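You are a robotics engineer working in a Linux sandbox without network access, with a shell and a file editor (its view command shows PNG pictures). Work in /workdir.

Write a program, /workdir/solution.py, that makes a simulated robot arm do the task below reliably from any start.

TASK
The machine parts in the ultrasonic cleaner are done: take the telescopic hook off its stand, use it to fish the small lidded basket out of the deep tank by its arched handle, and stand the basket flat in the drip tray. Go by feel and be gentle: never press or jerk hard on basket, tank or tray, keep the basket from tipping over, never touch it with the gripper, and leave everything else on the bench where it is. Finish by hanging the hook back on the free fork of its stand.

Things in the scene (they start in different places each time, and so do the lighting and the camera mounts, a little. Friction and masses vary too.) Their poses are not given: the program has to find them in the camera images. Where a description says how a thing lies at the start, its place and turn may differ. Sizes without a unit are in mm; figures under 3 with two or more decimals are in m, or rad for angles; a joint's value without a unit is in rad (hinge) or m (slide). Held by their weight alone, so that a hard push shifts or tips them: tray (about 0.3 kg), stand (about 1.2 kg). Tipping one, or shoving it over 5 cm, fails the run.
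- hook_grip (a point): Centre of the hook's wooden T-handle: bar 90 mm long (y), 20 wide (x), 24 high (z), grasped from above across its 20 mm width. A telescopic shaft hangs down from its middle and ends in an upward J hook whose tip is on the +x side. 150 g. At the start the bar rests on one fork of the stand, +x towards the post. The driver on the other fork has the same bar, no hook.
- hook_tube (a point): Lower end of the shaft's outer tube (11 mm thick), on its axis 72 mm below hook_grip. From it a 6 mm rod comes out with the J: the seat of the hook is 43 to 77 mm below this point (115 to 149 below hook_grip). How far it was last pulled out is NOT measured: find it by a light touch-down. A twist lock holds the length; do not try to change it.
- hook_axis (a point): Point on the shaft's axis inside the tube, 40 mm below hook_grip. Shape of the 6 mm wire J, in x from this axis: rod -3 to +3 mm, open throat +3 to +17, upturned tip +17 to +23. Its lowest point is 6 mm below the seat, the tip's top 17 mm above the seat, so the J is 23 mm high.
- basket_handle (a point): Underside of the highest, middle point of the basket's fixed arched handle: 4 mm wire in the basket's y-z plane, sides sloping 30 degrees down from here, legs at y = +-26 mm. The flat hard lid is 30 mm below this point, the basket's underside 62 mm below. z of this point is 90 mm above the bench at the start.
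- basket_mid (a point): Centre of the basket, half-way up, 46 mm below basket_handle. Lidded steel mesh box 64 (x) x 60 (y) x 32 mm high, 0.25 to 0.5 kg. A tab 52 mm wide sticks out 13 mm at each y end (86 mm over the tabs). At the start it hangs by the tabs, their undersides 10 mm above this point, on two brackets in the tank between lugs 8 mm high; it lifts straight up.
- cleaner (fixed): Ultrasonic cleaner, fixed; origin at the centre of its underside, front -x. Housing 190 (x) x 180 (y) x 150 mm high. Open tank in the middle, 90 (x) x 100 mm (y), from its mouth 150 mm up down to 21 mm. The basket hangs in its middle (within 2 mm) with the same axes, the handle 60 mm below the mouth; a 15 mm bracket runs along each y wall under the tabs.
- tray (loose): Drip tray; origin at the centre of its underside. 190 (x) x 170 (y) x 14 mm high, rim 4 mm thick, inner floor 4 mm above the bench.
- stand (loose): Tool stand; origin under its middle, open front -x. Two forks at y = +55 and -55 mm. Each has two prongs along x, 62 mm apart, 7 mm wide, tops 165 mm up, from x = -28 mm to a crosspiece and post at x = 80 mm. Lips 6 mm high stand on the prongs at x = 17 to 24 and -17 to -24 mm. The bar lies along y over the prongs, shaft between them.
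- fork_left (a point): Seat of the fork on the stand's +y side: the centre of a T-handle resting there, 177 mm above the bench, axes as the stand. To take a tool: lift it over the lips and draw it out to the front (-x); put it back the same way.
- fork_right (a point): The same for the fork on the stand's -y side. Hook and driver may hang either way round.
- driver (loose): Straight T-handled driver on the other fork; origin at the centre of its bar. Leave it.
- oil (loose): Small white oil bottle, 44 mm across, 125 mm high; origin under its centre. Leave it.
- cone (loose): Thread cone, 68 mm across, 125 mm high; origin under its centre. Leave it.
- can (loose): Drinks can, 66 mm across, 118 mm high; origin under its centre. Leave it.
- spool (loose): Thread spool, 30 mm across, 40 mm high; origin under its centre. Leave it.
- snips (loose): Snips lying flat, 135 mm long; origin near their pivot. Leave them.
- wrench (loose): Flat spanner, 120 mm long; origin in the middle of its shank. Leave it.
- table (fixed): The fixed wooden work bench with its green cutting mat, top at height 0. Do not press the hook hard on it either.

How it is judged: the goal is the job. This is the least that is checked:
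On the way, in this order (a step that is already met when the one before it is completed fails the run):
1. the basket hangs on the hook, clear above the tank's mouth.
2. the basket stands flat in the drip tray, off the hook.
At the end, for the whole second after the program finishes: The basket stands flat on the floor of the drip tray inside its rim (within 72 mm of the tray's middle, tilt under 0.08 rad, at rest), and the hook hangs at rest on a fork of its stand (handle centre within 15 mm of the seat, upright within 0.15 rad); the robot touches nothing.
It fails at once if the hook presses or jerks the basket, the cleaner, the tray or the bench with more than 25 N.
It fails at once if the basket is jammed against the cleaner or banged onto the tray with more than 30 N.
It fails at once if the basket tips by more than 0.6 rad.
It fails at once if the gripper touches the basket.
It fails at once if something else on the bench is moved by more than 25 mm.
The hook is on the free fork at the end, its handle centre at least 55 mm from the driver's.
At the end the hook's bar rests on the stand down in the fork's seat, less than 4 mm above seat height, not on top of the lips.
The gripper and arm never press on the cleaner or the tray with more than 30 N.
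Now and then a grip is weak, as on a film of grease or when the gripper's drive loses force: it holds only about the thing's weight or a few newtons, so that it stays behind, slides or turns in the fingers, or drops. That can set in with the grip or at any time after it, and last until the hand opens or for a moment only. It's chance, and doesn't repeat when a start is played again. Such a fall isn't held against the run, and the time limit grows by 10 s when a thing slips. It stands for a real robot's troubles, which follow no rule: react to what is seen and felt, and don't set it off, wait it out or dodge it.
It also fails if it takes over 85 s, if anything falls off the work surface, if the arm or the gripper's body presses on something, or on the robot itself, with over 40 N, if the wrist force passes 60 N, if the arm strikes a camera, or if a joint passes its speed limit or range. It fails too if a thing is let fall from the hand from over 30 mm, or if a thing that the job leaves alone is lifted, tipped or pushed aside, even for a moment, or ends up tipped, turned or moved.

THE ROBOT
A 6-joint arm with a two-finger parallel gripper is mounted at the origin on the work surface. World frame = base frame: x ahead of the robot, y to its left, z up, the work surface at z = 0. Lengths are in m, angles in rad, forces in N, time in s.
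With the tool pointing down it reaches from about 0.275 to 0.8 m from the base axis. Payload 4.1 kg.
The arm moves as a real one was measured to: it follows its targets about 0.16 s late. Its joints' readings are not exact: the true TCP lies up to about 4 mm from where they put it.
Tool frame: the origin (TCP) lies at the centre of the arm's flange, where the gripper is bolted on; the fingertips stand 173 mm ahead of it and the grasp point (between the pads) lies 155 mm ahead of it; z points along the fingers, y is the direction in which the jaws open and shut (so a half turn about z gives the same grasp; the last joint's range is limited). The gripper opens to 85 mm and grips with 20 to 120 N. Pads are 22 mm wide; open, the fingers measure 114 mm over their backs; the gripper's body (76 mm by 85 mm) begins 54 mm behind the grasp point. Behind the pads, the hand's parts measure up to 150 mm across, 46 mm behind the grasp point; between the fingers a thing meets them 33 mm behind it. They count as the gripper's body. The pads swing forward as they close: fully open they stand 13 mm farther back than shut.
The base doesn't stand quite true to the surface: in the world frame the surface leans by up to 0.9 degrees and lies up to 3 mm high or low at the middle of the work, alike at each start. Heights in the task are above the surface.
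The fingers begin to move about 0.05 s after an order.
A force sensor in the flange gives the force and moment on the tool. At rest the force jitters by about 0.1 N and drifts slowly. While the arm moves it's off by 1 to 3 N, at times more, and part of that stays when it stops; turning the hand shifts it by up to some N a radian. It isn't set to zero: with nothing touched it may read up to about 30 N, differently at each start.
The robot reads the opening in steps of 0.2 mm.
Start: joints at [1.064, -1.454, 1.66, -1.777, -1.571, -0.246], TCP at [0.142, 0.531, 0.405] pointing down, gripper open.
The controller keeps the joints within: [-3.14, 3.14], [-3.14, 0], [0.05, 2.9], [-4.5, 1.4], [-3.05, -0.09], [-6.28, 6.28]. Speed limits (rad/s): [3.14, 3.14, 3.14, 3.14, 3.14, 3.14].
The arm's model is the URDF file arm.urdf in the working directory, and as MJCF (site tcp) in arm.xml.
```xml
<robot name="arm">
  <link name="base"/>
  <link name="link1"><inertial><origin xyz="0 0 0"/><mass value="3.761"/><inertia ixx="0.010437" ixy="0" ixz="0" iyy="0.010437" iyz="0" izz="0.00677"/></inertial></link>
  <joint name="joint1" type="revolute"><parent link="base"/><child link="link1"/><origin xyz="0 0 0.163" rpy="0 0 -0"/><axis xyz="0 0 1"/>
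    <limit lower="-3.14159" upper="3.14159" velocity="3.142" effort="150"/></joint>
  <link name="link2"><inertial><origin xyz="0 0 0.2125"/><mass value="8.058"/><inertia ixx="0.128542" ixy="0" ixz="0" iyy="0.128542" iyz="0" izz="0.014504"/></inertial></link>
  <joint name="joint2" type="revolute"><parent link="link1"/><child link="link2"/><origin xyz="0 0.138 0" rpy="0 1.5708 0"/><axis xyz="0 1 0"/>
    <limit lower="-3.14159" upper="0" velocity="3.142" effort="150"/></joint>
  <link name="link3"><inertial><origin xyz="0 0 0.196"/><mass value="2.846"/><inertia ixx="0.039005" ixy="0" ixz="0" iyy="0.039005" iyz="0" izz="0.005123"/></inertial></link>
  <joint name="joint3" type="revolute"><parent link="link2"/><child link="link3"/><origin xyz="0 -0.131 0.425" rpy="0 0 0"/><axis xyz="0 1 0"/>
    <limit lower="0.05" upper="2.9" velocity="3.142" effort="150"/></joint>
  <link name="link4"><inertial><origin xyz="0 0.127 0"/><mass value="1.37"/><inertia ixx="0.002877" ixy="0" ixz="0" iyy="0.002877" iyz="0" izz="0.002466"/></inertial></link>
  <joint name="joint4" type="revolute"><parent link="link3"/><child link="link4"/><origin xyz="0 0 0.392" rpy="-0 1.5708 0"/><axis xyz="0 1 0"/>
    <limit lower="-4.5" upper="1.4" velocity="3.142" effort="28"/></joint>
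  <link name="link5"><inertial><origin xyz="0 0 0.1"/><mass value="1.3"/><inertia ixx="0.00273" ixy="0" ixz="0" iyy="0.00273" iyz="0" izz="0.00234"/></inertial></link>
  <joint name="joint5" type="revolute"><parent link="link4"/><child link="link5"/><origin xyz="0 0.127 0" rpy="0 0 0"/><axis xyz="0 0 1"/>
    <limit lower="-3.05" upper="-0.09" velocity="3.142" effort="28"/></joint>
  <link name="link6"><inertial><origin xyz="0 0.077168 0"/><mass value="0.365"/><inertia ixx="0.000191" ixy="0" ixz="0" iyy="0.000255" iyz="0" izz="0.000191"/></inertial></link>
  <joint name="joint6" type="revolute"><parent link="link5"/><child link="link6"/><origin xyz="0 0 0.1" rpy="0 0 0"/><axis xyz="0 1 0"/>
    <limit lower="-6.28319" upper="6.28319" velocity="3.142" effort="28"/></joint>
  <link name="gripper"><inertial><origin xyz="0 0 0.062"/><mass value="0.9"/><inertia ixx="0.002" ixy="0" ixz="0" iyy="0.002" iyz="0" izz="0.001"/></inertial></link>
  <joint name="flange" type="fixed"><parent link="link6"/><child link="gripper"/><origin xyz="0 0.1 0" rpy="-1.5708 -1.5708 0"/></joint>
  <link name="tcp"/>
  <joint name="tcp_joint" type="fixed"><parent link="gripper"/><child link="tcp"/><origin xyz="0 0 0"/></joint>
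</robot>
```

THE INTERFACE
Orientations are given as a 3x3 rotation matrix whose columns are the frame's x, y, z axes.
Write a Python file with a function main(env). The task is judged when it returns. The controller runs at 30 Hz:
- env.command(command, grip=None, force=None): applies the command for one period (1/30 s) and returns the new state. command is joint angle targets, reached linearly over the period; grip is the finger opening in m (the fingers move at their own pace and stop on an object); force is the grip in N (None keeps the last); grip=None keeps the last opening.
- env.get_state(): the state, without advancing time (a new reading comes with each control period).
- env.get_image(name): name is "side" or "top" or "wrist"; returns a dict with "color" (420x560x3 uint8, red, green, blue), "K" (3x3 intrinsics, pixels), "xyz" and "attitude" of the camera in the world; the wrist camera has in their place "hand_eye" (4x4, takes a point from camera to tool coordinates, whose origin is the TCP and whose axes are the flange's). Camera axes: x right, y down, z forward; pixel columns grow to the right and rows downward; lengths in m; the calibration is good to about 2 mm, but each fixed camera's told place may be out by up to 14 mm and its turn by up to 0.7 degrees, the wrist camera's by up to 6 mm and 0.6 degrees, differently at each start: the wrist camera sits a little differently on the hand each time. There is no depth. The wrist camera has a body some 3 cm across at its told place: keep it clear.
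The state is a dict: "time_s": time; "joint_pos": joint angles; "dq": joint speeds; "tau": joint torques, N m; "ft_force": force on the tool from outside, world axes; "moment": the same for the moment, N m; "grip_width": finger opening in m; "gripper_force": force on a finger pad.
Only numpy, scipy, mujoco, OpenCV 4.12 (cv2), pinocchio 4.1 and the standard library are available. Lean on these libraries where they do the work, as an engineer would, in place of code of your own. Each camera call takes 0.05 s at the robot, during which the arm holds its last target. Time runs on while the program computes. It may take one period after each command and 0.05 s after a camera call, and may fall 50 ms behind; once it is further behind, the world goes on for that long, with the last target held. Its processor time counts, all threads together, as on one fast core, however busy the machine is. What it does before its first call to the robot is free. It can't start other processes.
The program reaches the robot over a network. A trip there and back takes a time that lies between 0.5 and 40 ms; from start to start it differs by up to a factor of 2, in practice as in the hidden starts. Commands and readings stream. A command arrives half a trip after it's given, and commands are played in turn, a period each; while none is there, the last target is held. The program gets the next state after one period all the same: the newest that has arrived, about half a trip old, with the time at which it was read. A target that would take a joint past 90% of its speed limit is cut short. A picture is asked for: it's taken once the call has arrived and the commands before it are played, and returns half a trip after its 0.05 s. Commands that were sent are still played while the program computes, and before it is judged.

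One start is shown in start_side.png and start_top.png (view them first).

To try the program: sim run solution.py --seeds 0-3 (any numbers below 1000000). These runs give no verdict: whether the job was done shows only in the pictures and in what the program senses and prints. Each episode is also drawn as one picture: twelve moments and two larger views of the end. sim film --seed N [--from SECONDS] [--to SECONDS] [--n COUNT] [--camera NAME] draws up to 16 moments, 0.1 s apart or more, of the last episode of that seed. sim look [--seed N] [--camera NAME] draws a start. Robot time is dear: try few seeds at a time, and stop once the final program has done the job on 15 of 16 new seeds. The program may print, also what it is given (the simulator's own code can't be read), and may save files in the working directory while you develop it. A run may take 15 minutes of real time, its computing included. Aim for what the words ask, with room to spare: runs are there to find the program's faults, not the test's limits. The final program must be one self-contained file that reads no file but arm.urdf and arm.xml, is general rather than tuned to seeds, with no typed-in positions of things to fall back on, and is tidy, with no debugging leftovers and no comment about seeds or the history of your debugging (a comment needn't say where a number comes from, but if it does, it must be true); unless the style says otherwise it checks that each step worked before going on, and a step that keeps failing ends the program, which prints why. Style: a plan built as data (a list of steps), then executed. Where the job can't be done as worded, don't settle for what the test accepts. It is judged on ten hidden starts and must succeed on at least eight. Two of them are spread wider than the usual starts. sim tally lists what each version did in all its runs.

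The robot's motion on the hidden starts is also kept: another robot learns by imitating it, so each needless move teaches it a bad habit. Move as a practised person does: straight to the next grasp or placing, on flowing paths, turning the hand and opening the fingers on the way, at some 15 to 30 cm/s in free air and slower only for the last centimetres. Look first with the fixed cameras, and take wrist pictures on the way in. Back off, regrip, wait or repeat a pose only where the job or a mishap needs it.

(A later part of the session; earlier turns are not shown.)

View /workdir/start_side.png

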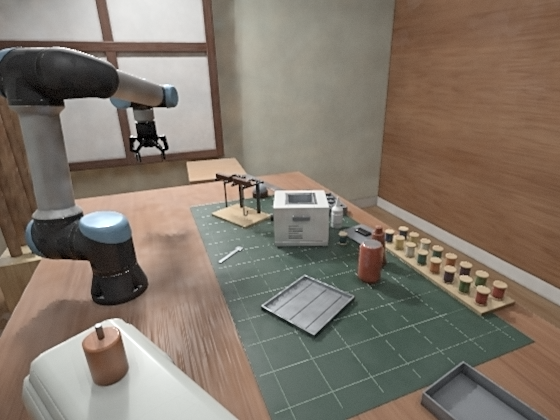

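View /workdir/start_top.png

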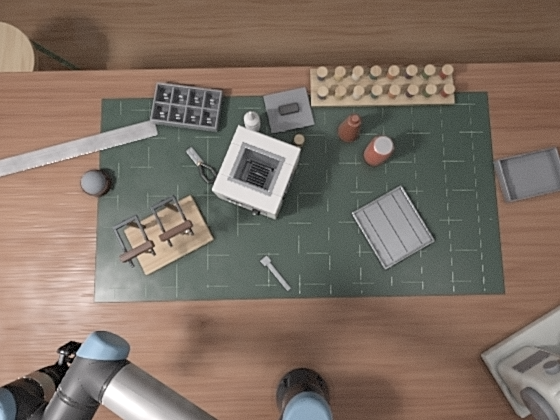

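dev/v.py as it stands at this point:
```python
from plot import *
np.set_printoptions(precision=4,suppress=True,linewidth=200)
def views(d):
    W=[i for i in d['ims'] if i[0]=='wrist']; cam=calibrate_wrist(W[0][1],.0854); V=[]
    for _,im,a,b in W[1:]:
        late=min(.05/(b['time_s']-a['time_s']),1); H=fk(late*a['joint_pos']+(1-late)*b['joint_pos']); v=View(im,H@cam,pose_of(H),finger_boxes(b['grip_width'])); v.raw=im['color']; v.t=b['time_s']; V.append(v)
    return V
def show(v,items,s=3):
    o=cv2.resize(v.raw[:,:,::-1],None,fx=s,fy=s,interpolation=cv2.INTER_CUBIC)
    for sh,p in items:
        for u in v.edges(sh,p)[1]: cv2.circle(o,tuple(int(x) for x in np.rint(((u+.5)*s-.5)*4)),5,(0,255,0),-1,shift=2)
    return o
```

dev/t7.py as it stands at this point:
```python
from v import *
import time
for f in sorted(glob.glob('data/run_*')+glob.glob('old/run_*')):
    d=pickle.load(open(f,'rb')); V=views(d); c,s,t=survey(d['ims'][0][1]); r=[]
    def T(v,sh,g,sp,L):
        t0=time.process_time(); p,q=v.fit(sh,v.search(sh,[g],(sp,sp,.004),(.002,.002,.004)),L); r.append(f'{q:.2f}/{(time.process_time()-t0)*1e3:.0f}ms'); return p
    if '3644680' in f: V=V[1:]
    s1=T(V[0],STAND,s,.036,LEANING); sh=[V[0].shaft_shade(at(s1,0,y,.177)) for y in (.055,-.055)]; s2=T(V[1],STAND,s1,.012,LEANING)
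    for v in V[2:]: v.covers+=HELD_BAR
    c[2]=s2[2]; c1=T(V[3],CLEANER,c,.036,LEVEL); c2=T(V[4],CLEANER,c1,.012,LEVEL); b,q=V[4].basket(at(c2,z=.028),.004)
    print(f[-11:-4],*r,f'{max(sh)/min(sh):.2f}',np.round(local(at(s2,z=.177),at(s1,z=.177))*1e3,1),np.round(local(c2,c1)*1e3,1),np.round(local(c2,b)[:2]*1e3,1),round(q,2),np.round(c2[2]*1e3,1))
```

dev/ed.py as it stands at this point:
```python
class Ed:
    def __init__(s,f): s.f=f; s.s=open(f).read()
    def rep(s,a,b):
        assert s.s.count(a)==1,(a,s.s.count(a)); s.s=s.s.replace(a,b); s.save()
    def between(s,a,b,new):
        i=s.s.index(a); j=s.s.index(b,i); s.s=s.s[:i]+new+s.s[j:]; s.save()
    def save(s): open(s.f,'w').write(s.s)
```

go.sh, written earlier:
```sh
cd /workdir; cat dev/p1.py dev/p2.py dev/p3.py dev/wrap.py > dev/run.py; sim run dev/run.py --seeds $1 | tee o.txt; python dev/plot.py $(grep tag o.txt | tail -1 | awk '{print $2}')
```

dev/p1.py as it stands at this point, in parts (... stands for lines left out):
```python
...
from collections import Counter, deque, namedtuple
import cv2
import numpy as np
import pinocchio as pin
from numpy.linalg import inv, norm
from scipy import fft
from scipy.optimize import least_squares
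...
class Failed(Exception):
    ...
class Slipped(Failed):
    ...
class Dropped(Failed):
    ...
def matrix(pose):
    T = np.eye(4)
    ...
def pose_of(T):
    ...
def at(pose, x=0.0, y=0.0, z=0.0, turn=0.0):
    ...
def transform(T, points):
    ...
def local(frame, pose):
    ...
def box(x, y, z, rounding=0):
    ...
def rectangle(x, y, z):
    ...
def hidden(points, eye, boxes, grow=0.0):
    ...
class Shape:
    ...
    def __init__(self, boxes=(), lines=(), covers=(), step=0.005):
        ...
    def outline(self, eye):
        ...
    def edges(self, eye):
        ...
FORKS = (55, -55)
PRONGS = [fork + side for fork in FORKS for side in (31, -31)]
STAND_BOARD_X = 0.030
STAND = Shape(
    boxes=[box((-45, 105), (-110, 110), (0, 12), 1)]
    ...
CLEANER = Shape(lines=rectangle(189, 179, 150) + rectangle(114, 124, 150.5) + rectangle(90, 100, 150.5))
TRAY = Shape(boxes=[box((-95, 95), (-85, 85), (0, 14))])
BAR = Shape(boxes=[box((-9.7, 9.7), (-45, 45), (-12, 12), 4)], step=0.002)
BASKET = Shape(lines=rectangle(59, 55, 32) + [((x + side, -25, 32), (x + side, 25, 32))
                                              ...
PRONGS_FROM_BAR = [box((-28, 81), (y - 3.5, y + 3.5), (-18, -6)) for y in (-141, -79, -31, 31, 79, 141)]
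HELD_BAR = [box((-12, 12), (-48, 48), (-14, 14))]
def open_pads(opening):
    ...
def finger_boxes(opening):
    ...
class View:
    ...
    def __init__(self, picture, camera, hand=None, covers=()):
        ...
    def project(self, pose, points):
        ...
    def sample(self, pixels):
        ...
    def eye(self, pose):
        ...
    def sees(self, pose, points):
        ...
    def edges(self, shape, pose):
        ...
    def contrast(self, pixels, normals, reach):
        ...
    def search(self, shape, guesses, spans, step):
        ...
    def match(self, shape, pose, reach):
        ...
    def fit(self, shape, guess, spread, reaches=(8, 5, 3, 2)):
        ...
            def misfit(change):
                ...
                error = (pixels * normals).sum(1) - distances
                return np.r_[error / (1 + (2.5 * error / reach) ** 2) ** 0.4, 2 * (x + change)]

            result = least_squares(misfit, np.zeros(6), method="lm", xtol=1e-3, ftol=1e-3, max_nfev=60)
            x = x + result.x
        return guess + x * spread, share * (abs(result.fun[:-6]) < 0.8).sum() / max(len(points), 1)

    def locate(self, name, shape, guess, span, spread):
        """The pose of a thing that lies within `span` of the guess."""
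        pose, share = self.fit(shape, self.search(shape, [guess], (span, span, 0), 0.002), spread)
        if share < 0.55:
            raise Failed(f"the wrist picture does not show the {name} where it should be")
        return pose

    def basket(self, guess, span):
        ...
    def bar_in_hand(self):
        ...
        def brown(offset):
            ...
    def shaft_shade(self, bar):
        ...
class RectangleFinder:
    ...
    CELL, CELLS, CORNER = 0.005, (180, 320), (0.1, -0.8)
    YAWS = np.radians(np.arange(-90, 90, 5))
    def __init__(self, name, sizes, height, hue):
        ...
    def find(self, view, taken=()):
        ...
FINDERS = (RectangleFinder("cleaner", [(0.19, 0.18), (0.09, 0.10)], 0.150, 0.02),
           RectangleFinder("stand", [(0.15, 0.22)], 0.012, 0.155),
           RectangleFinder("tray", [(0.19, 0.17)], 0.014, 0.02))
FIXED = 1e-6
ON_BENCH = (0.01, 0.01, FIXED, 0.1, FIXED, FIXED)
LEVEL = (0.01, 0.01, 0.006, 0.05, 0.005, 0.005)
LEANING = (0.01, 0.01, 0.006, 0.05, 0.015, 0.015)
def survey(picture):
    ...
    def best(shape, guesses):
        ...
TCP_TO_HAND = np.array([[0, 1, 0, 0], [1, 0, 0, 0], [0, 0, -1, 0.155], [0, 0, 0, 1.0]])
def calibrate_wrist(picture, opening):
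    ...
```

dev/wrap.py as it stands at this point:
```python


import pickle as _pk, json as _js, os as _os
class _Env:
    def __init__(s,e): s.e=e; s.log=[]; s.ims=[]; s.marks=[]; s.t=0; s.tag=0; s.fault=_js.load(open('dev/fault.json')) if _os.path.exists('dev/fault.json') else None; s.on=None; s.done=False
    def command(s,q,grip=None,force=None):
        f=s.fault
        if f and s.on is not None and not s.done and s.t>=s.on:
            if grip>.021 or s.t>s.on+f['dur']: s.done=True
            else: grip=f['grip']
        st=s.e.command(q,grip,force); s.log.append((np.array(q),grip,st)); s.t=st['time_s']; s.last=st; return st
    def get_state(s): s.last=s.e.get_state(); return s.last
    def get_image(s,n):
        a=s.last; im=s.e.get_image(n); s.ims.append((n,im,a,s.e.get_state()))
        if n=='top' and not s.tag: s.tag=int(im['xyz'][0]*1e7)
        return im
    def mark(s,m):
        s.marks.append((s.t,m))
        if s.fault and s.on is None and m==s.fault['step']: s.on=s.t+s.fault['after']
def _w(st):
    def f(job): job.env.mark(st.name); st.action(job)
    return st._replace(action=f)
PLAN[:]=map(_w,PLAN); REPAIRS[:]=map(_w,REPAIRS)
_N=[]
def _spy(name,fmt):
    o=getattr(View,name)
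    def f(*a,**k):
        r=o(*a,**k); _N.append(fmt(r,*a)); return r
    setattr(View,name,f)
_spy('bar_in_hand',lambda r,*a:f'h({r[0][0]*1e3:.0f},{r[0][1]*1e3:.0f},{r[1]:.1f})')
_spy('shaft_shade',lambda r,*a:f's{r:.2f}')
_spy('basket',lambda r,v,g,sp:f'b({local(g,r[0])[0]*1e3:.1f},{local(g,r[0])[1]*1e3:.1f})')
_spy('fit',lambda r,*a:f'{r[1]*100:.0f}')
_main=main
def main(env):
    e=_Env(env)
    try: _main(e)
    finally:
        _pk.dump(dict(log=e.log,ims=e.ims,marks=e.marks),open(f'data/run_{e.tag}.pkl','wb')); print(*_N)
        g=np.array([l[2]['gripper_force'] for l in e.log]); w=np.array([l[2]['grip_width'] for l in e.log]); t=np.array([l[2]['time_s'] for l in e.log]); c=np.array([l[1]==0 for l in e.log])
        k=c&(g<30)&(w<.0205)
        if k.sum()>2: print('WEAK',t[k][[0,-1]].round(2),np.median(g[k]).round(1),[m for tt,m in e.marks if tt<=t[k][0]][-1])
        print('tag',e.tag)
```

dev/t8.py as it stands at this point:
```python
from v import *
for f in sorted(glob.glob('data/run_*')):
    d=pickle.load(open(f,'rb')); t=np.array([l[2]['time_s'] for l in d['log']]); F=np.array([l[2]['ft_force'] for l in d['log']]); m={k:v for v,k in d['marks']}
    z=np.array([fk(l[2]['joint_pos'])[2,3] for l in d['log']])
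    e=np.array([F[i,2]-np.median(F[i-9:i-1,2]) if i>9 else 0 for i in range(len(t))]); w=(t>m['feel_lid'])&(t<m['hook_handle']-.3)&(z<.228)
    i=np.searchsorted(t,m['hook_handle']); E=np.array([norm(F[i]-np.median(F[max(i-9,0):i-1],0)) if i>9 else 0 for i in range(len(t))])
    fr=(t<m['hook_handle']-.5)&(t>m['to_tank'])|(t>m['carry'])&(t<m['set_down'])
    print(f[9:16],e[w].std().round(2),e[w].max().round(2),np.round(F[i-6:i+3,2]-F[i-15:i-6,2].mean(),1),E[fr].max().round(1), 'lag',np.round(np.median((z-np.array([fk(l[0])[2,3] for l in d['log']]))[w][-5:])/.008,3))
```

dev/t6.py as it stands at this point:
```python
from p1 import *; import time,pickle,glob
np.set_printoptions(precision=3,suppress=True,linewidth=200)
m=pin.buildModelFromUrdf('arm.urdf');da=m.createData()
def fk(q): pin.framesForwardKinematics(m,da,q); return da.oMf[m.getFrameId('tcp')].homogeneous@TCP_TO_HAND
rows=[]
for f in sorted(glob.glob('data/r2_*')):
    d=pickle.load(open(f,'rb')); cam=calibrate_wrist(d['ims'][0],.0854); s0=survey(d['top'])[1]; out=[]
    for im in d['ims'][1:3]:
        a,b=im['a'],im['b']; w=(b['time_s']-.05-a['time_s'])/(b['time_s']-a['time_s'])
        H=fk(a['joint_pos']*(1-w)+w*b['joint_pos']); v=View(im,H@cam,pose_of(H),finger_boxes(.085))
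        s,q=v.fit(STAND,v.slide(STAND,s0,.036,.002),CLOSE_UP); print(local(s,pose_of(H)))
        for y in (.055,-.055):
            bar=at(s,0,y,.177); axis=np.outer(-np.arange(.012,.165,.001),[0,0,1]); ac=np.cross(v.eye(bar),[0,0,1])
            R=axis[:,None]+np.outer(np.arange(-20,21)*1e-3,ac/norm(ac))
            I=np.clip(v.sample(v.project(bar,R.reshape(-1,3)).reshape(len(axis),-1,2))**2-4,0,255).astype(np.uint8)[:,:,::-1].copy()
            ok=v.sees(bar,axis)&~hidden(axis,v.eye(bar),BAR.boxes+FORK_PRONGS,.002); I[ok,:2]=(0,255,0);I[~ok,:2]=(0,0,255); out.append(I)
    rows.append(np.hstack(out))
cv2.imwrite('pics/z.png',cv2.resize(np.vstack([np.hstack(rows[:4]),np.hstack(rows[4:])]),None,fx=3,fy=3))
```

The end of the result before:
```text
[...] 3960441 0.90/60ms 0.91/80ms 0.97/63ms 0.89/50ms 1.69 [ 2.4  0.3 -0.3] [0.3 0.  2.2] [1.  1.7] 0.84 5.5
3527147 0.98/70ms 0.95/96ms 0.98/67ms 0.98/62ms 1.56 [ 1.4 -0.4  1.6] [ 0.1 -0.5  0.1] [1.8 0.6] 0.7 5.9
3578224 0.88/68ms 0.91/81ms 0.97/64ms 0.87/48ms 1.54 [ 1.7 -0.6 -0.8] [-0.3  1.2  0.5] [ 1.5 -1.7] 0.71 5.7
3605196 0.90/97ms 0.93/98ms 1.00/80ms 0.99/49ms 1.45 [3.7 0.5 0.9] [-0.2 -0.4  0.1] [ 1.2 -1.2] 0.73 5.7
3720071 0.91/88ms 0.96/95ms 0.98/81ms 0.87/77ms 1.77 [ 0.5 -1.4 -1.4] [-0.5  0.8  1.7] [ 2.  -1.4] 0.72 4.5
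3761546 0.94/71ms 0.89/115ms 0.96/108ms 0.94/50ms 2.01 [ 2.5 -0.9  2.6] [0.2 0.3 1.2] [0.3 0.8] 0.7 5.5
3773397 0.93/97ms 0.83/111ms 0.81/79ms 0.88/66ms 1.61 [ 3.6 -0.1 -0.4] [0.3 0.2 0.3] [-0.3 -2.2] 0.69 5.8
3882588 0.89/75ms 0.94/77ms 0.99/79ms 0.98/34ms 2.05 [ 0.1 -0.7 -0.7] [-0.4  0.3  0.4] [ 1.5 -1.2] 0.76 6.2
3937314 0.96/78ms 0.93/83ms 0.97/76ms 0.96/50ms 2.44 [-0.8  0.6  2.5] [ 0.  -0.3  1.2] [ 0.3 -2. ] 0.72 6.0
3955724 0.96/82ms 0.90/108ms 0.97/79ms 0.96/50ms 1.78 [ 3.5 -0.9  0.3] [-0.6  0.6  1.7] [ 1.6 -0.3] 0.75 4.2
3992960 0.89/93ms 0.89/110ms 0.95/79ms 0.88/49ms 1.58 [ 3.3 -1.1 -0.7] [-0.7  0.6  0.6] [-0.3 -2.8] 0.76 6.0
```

```bash
cd /workdir; cat > dev/t9.py <<'E'
from v import *
import cProfile,pstats
d=load(3919437); V=views(d); c,s,t=survey(d['ims'][0][1]); s=V[0].locate('s',STAND,s,.036,LEANING)
def f():
    for i in range(10): V[1].locate('s',STAND,s,.012,LEANING)
cProfile.run('f()','/tmp/p'); pstats.Stats('/tmp/p').sort_stats('cumtime').print_stats(14)
import time; t=time.process_time();t1=time.time(); f(); print(time.process_time()-t,time.time()-t1)
E
python dev/t9.py | cut -c1-140 | tail -22
```

```text

   Ordered by: cumulative time
   List reduced from 205 to 14 due to restriction <14>

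   ncalls  tottime  percall  cumtime  percall filename:lineno(function)
        1    0.000    0.000    0.238    0.238 {built-in method builtins.exec}
        1    0.000    0.000    0.238    0.238 <string>:1(<module>)
        1    0.000    0.000    0.238    0.238 /workdir/dev/t9.py:4(f)
       10    0.000    0.000    0.238    0.024 /workdir/dev/p1.py:246(locate)
       10    0.000    0.000    0.197    0.020 /workdir/dev/p1.py:230(fit)
       40    0.001    0.000    0.103    0.003 /workdir/dev/p1.py:183(edges)
       30    0.002    0.000    0.085    0.003 /workdir/dev/p1.py:218(match)
       40    0.015    0.000    0.084    0.002 /workdir/dev/p1.py:101(edges)


0.21381697400000022 0.21382880210876465
```

```bash
cd /workdir; OPENBLAS_NUM_THREADS=1 python dev/t7.py | head -3; python - <<'E'
import sys; sys.path.insert(0,'dev'); from ed import Ed
e=Ed('dev/p1.py')
e.rep("def locate(self, name, shape, guess, span, spread):","def locate(self, name, shape, guess, span, spread, least=0.5):")
e.rep("if share < 0.6:","if share < least:")
e.rep("The pose of a thing that lies within `span` of the guess.","The pose of a thing within `span` of the guess; at `least` this share of its edges must match.")
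e=Ed('dev/p3.py')
e.rep("self.cleaner, 0.012, LEVEL)","self.cleaner, 0.012, LEVEL, least=0.68)")
e=Ed('dev/wrap.py')
e.rep("print(*_N)","print(*_N,_os.environ.get('OPENBLAS_NUM_THREADS'))")
E
echo '{"step":"take weight","after":0.3,"dur":99,"grip":0.0198}' > dev/fault.json; bash dev/go.sh 15
```

View /workdir/pics/p.png

```text
3644680 0.94/19ms 0.71/18ms 0.57/17ms 0.86/12ms 1.97 [-0.5  0.6 -0.3] [-0.9  5.   3.8] [ 0.5 -2. ] 0.72 3.4
3773960 0.88/24ms 0.93/16ms 0.90/13ms 0.87/10ms 1.74 [-0.  -1.2 -1.5] [-0.  -0.6 -0.1] [ 1.3 -1.9] 0.81 6.1
3919437 0.96/26ms 0.89/22ms 0.93/15ms 0.88/12ms 1.56 [ 1.9 -1.4 -0.8] [-1.1  0.9  1.8] [ 1.3 -0.9] 0.69 5.0
seed 15: ran (32.83 s, 0.34 s of it while the program computed)
  peaks : {'wrist_N': 10.43, 'joint_speed': 0.33}
    take weight: the grip on the hook is weak
    take weight: the grip on the hook is weak
    The basket stands in the tray and the hook is back on its fork.
    97 57 89 80 100 97 99 s0.57 s0.49 89 60 h(1,2,1.5) h(2,1,1.4) 58 h(2,1,1.3) 93 75 b(1.3,-2.8) h(1,4,1.4) h(1,1,1.3) h(0,8,1.4) h(0,5,1.3) h(-1,5,1.4) 100 h(-1,5,1.5) 89 b(-1.1,0.5) h(-1,5,1.5) 87 96 89 1
    WEAK [ 3.32 15.09] 24.4 grasp
    tag 3736974
1 run
```

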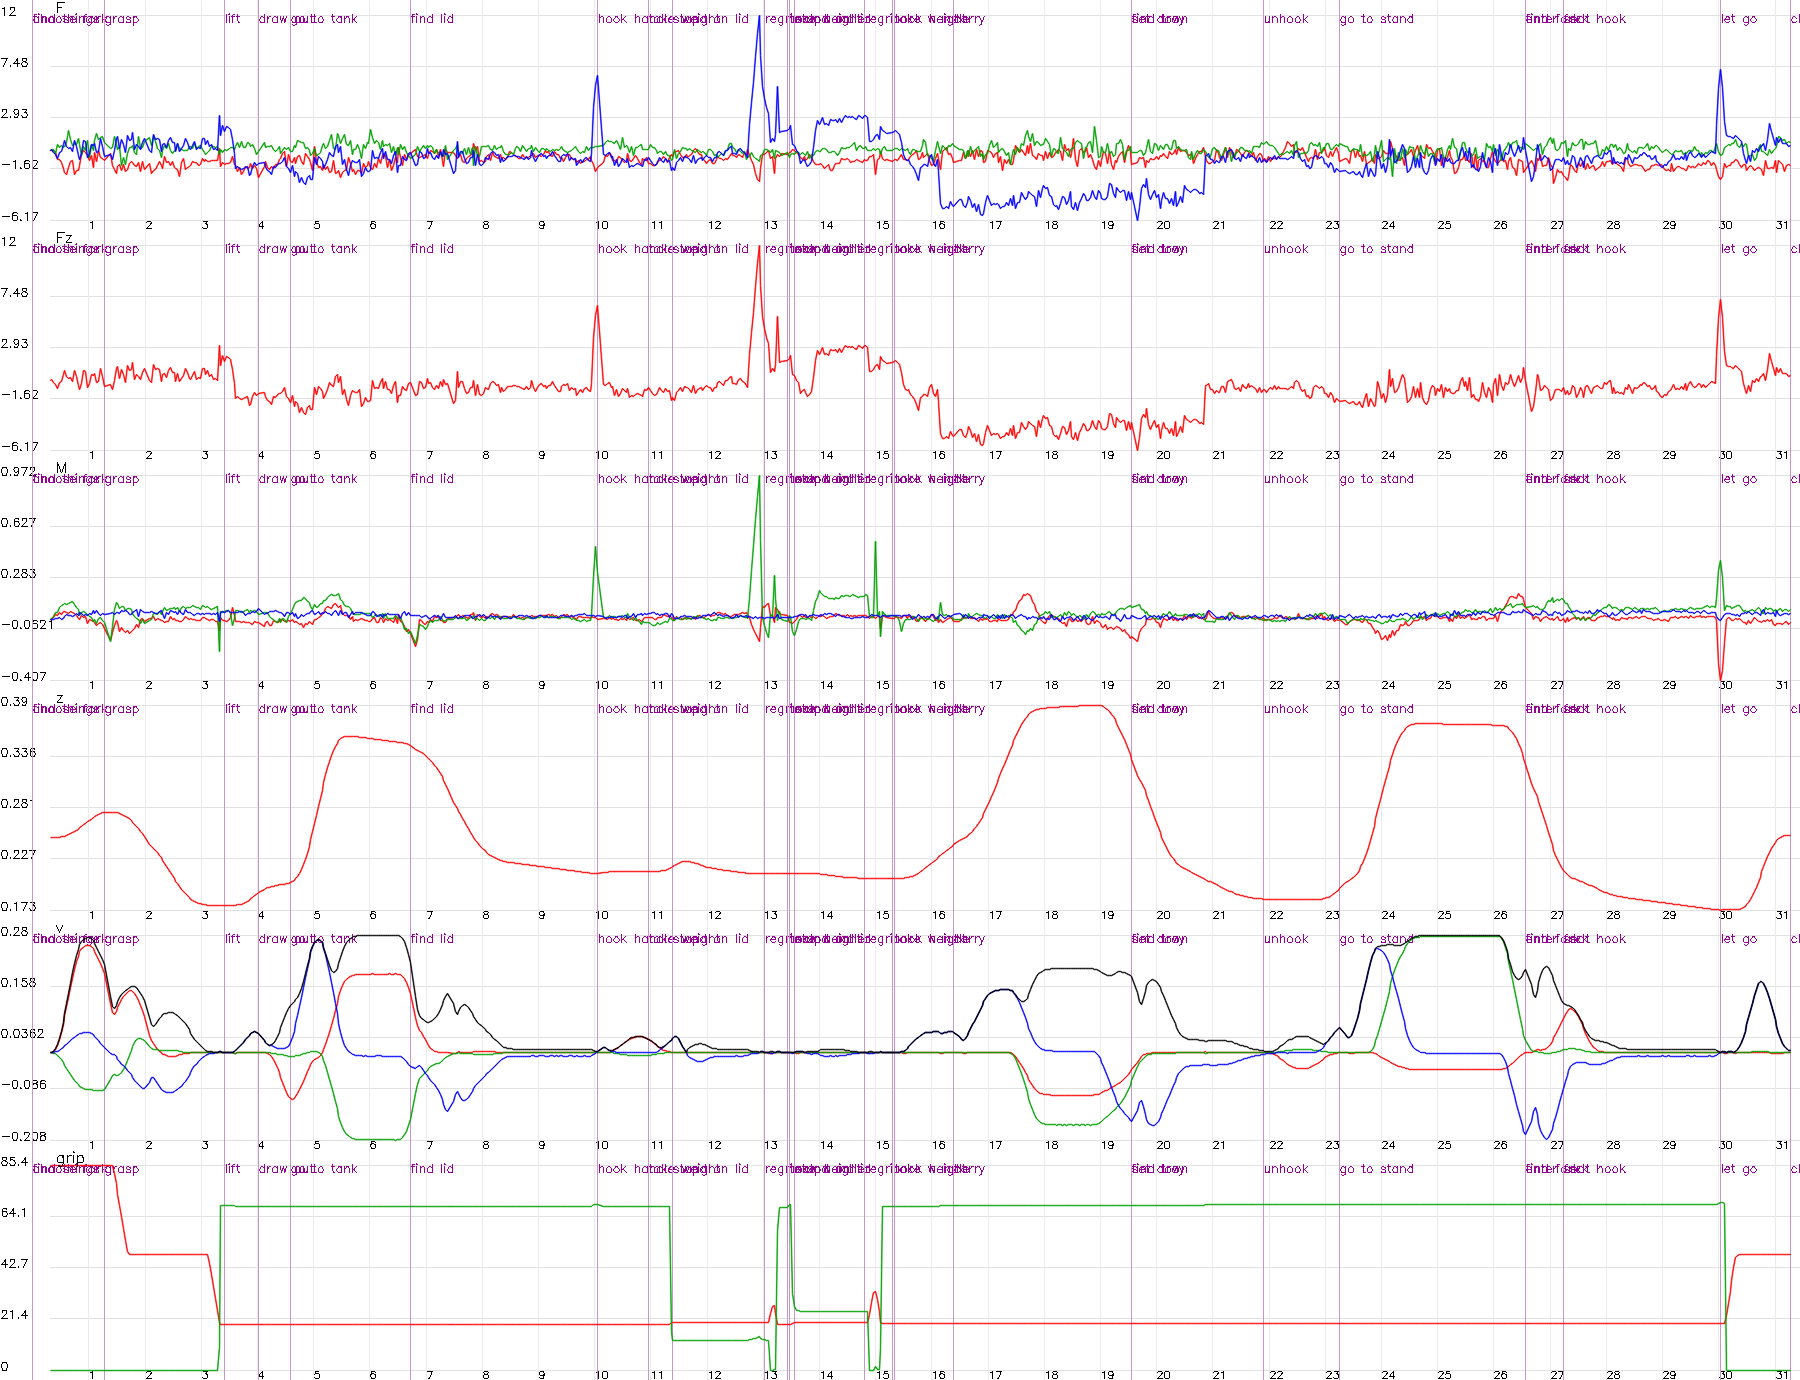

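```bash
cd /workdir; cat > dev/t6.py <<'E'
from v import *
rows=[]
for f in sorted(glob.glob('data/run_*')+glob.glob('old/run_*'))+sorted(glob.glob('data/r2_*')):
    d=pickle.load(open(f,'rb'))
    if 'r2_' in f: d={'ims':[('top',d['top'])]+[('wrist',i,i['a'],i['b']) for i in d['ims']]}
    V=views(d); s=survey(d['ims'][0][1])[1]; v=V[1 if '3644680' in f and 'run' in f else 0]; s=v.locate('s',STAND,s,.036,LEANING); out=[]
    for y in (.055,-.055):
        bar=at(s,0,y,.177); axis=np.outer(-np.arange(.02,.15,.001),[0,0,1]); ac=np.cross(v.eye(bar),[0,0,1])
        R=axis[:,None]+np.outer(np.arange(-18,19)*1e-3,ac/norm(ac))
        I=np.clip(v.sample(v.project(bar,R.reshape(-1,3)).reshape(len(axis),-1,2))**2-4,0,255).astype(np.uint8)[:,:,::-1].copy()
        ok=v.sees(bar,axis)&~hidden(axis,v.eye(bar),BAR.boxes+PRONGS_FROM_BAR,.002); I[ok,:2]=(0,255,0);I[~ok,:2]=(0,0,255); I=cv2.resize(I,None,fx=3,fy=3)
        try: cv2.putText(I,f'{v.shaft_shade(bar):.2f}',(10,20),0,.7,(0,255,255),2)
        except Failed: pass
        out.append(I)
    rows.append(np.hstack(out+[0*I[:,:10]]))
rows+=[0*rows[0]]*(-len(rows)%8)
cv2.imwrite('pics/z.png',np.vstack([np.hstack(rows[i:i+8]) for i in range(0,len(rows),8)]))
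E
export OPENBLAS_NUM_THREADS=1; python dev/t6.py
```

View /workdir/pics/z.png

View /workdir/pics/w.png

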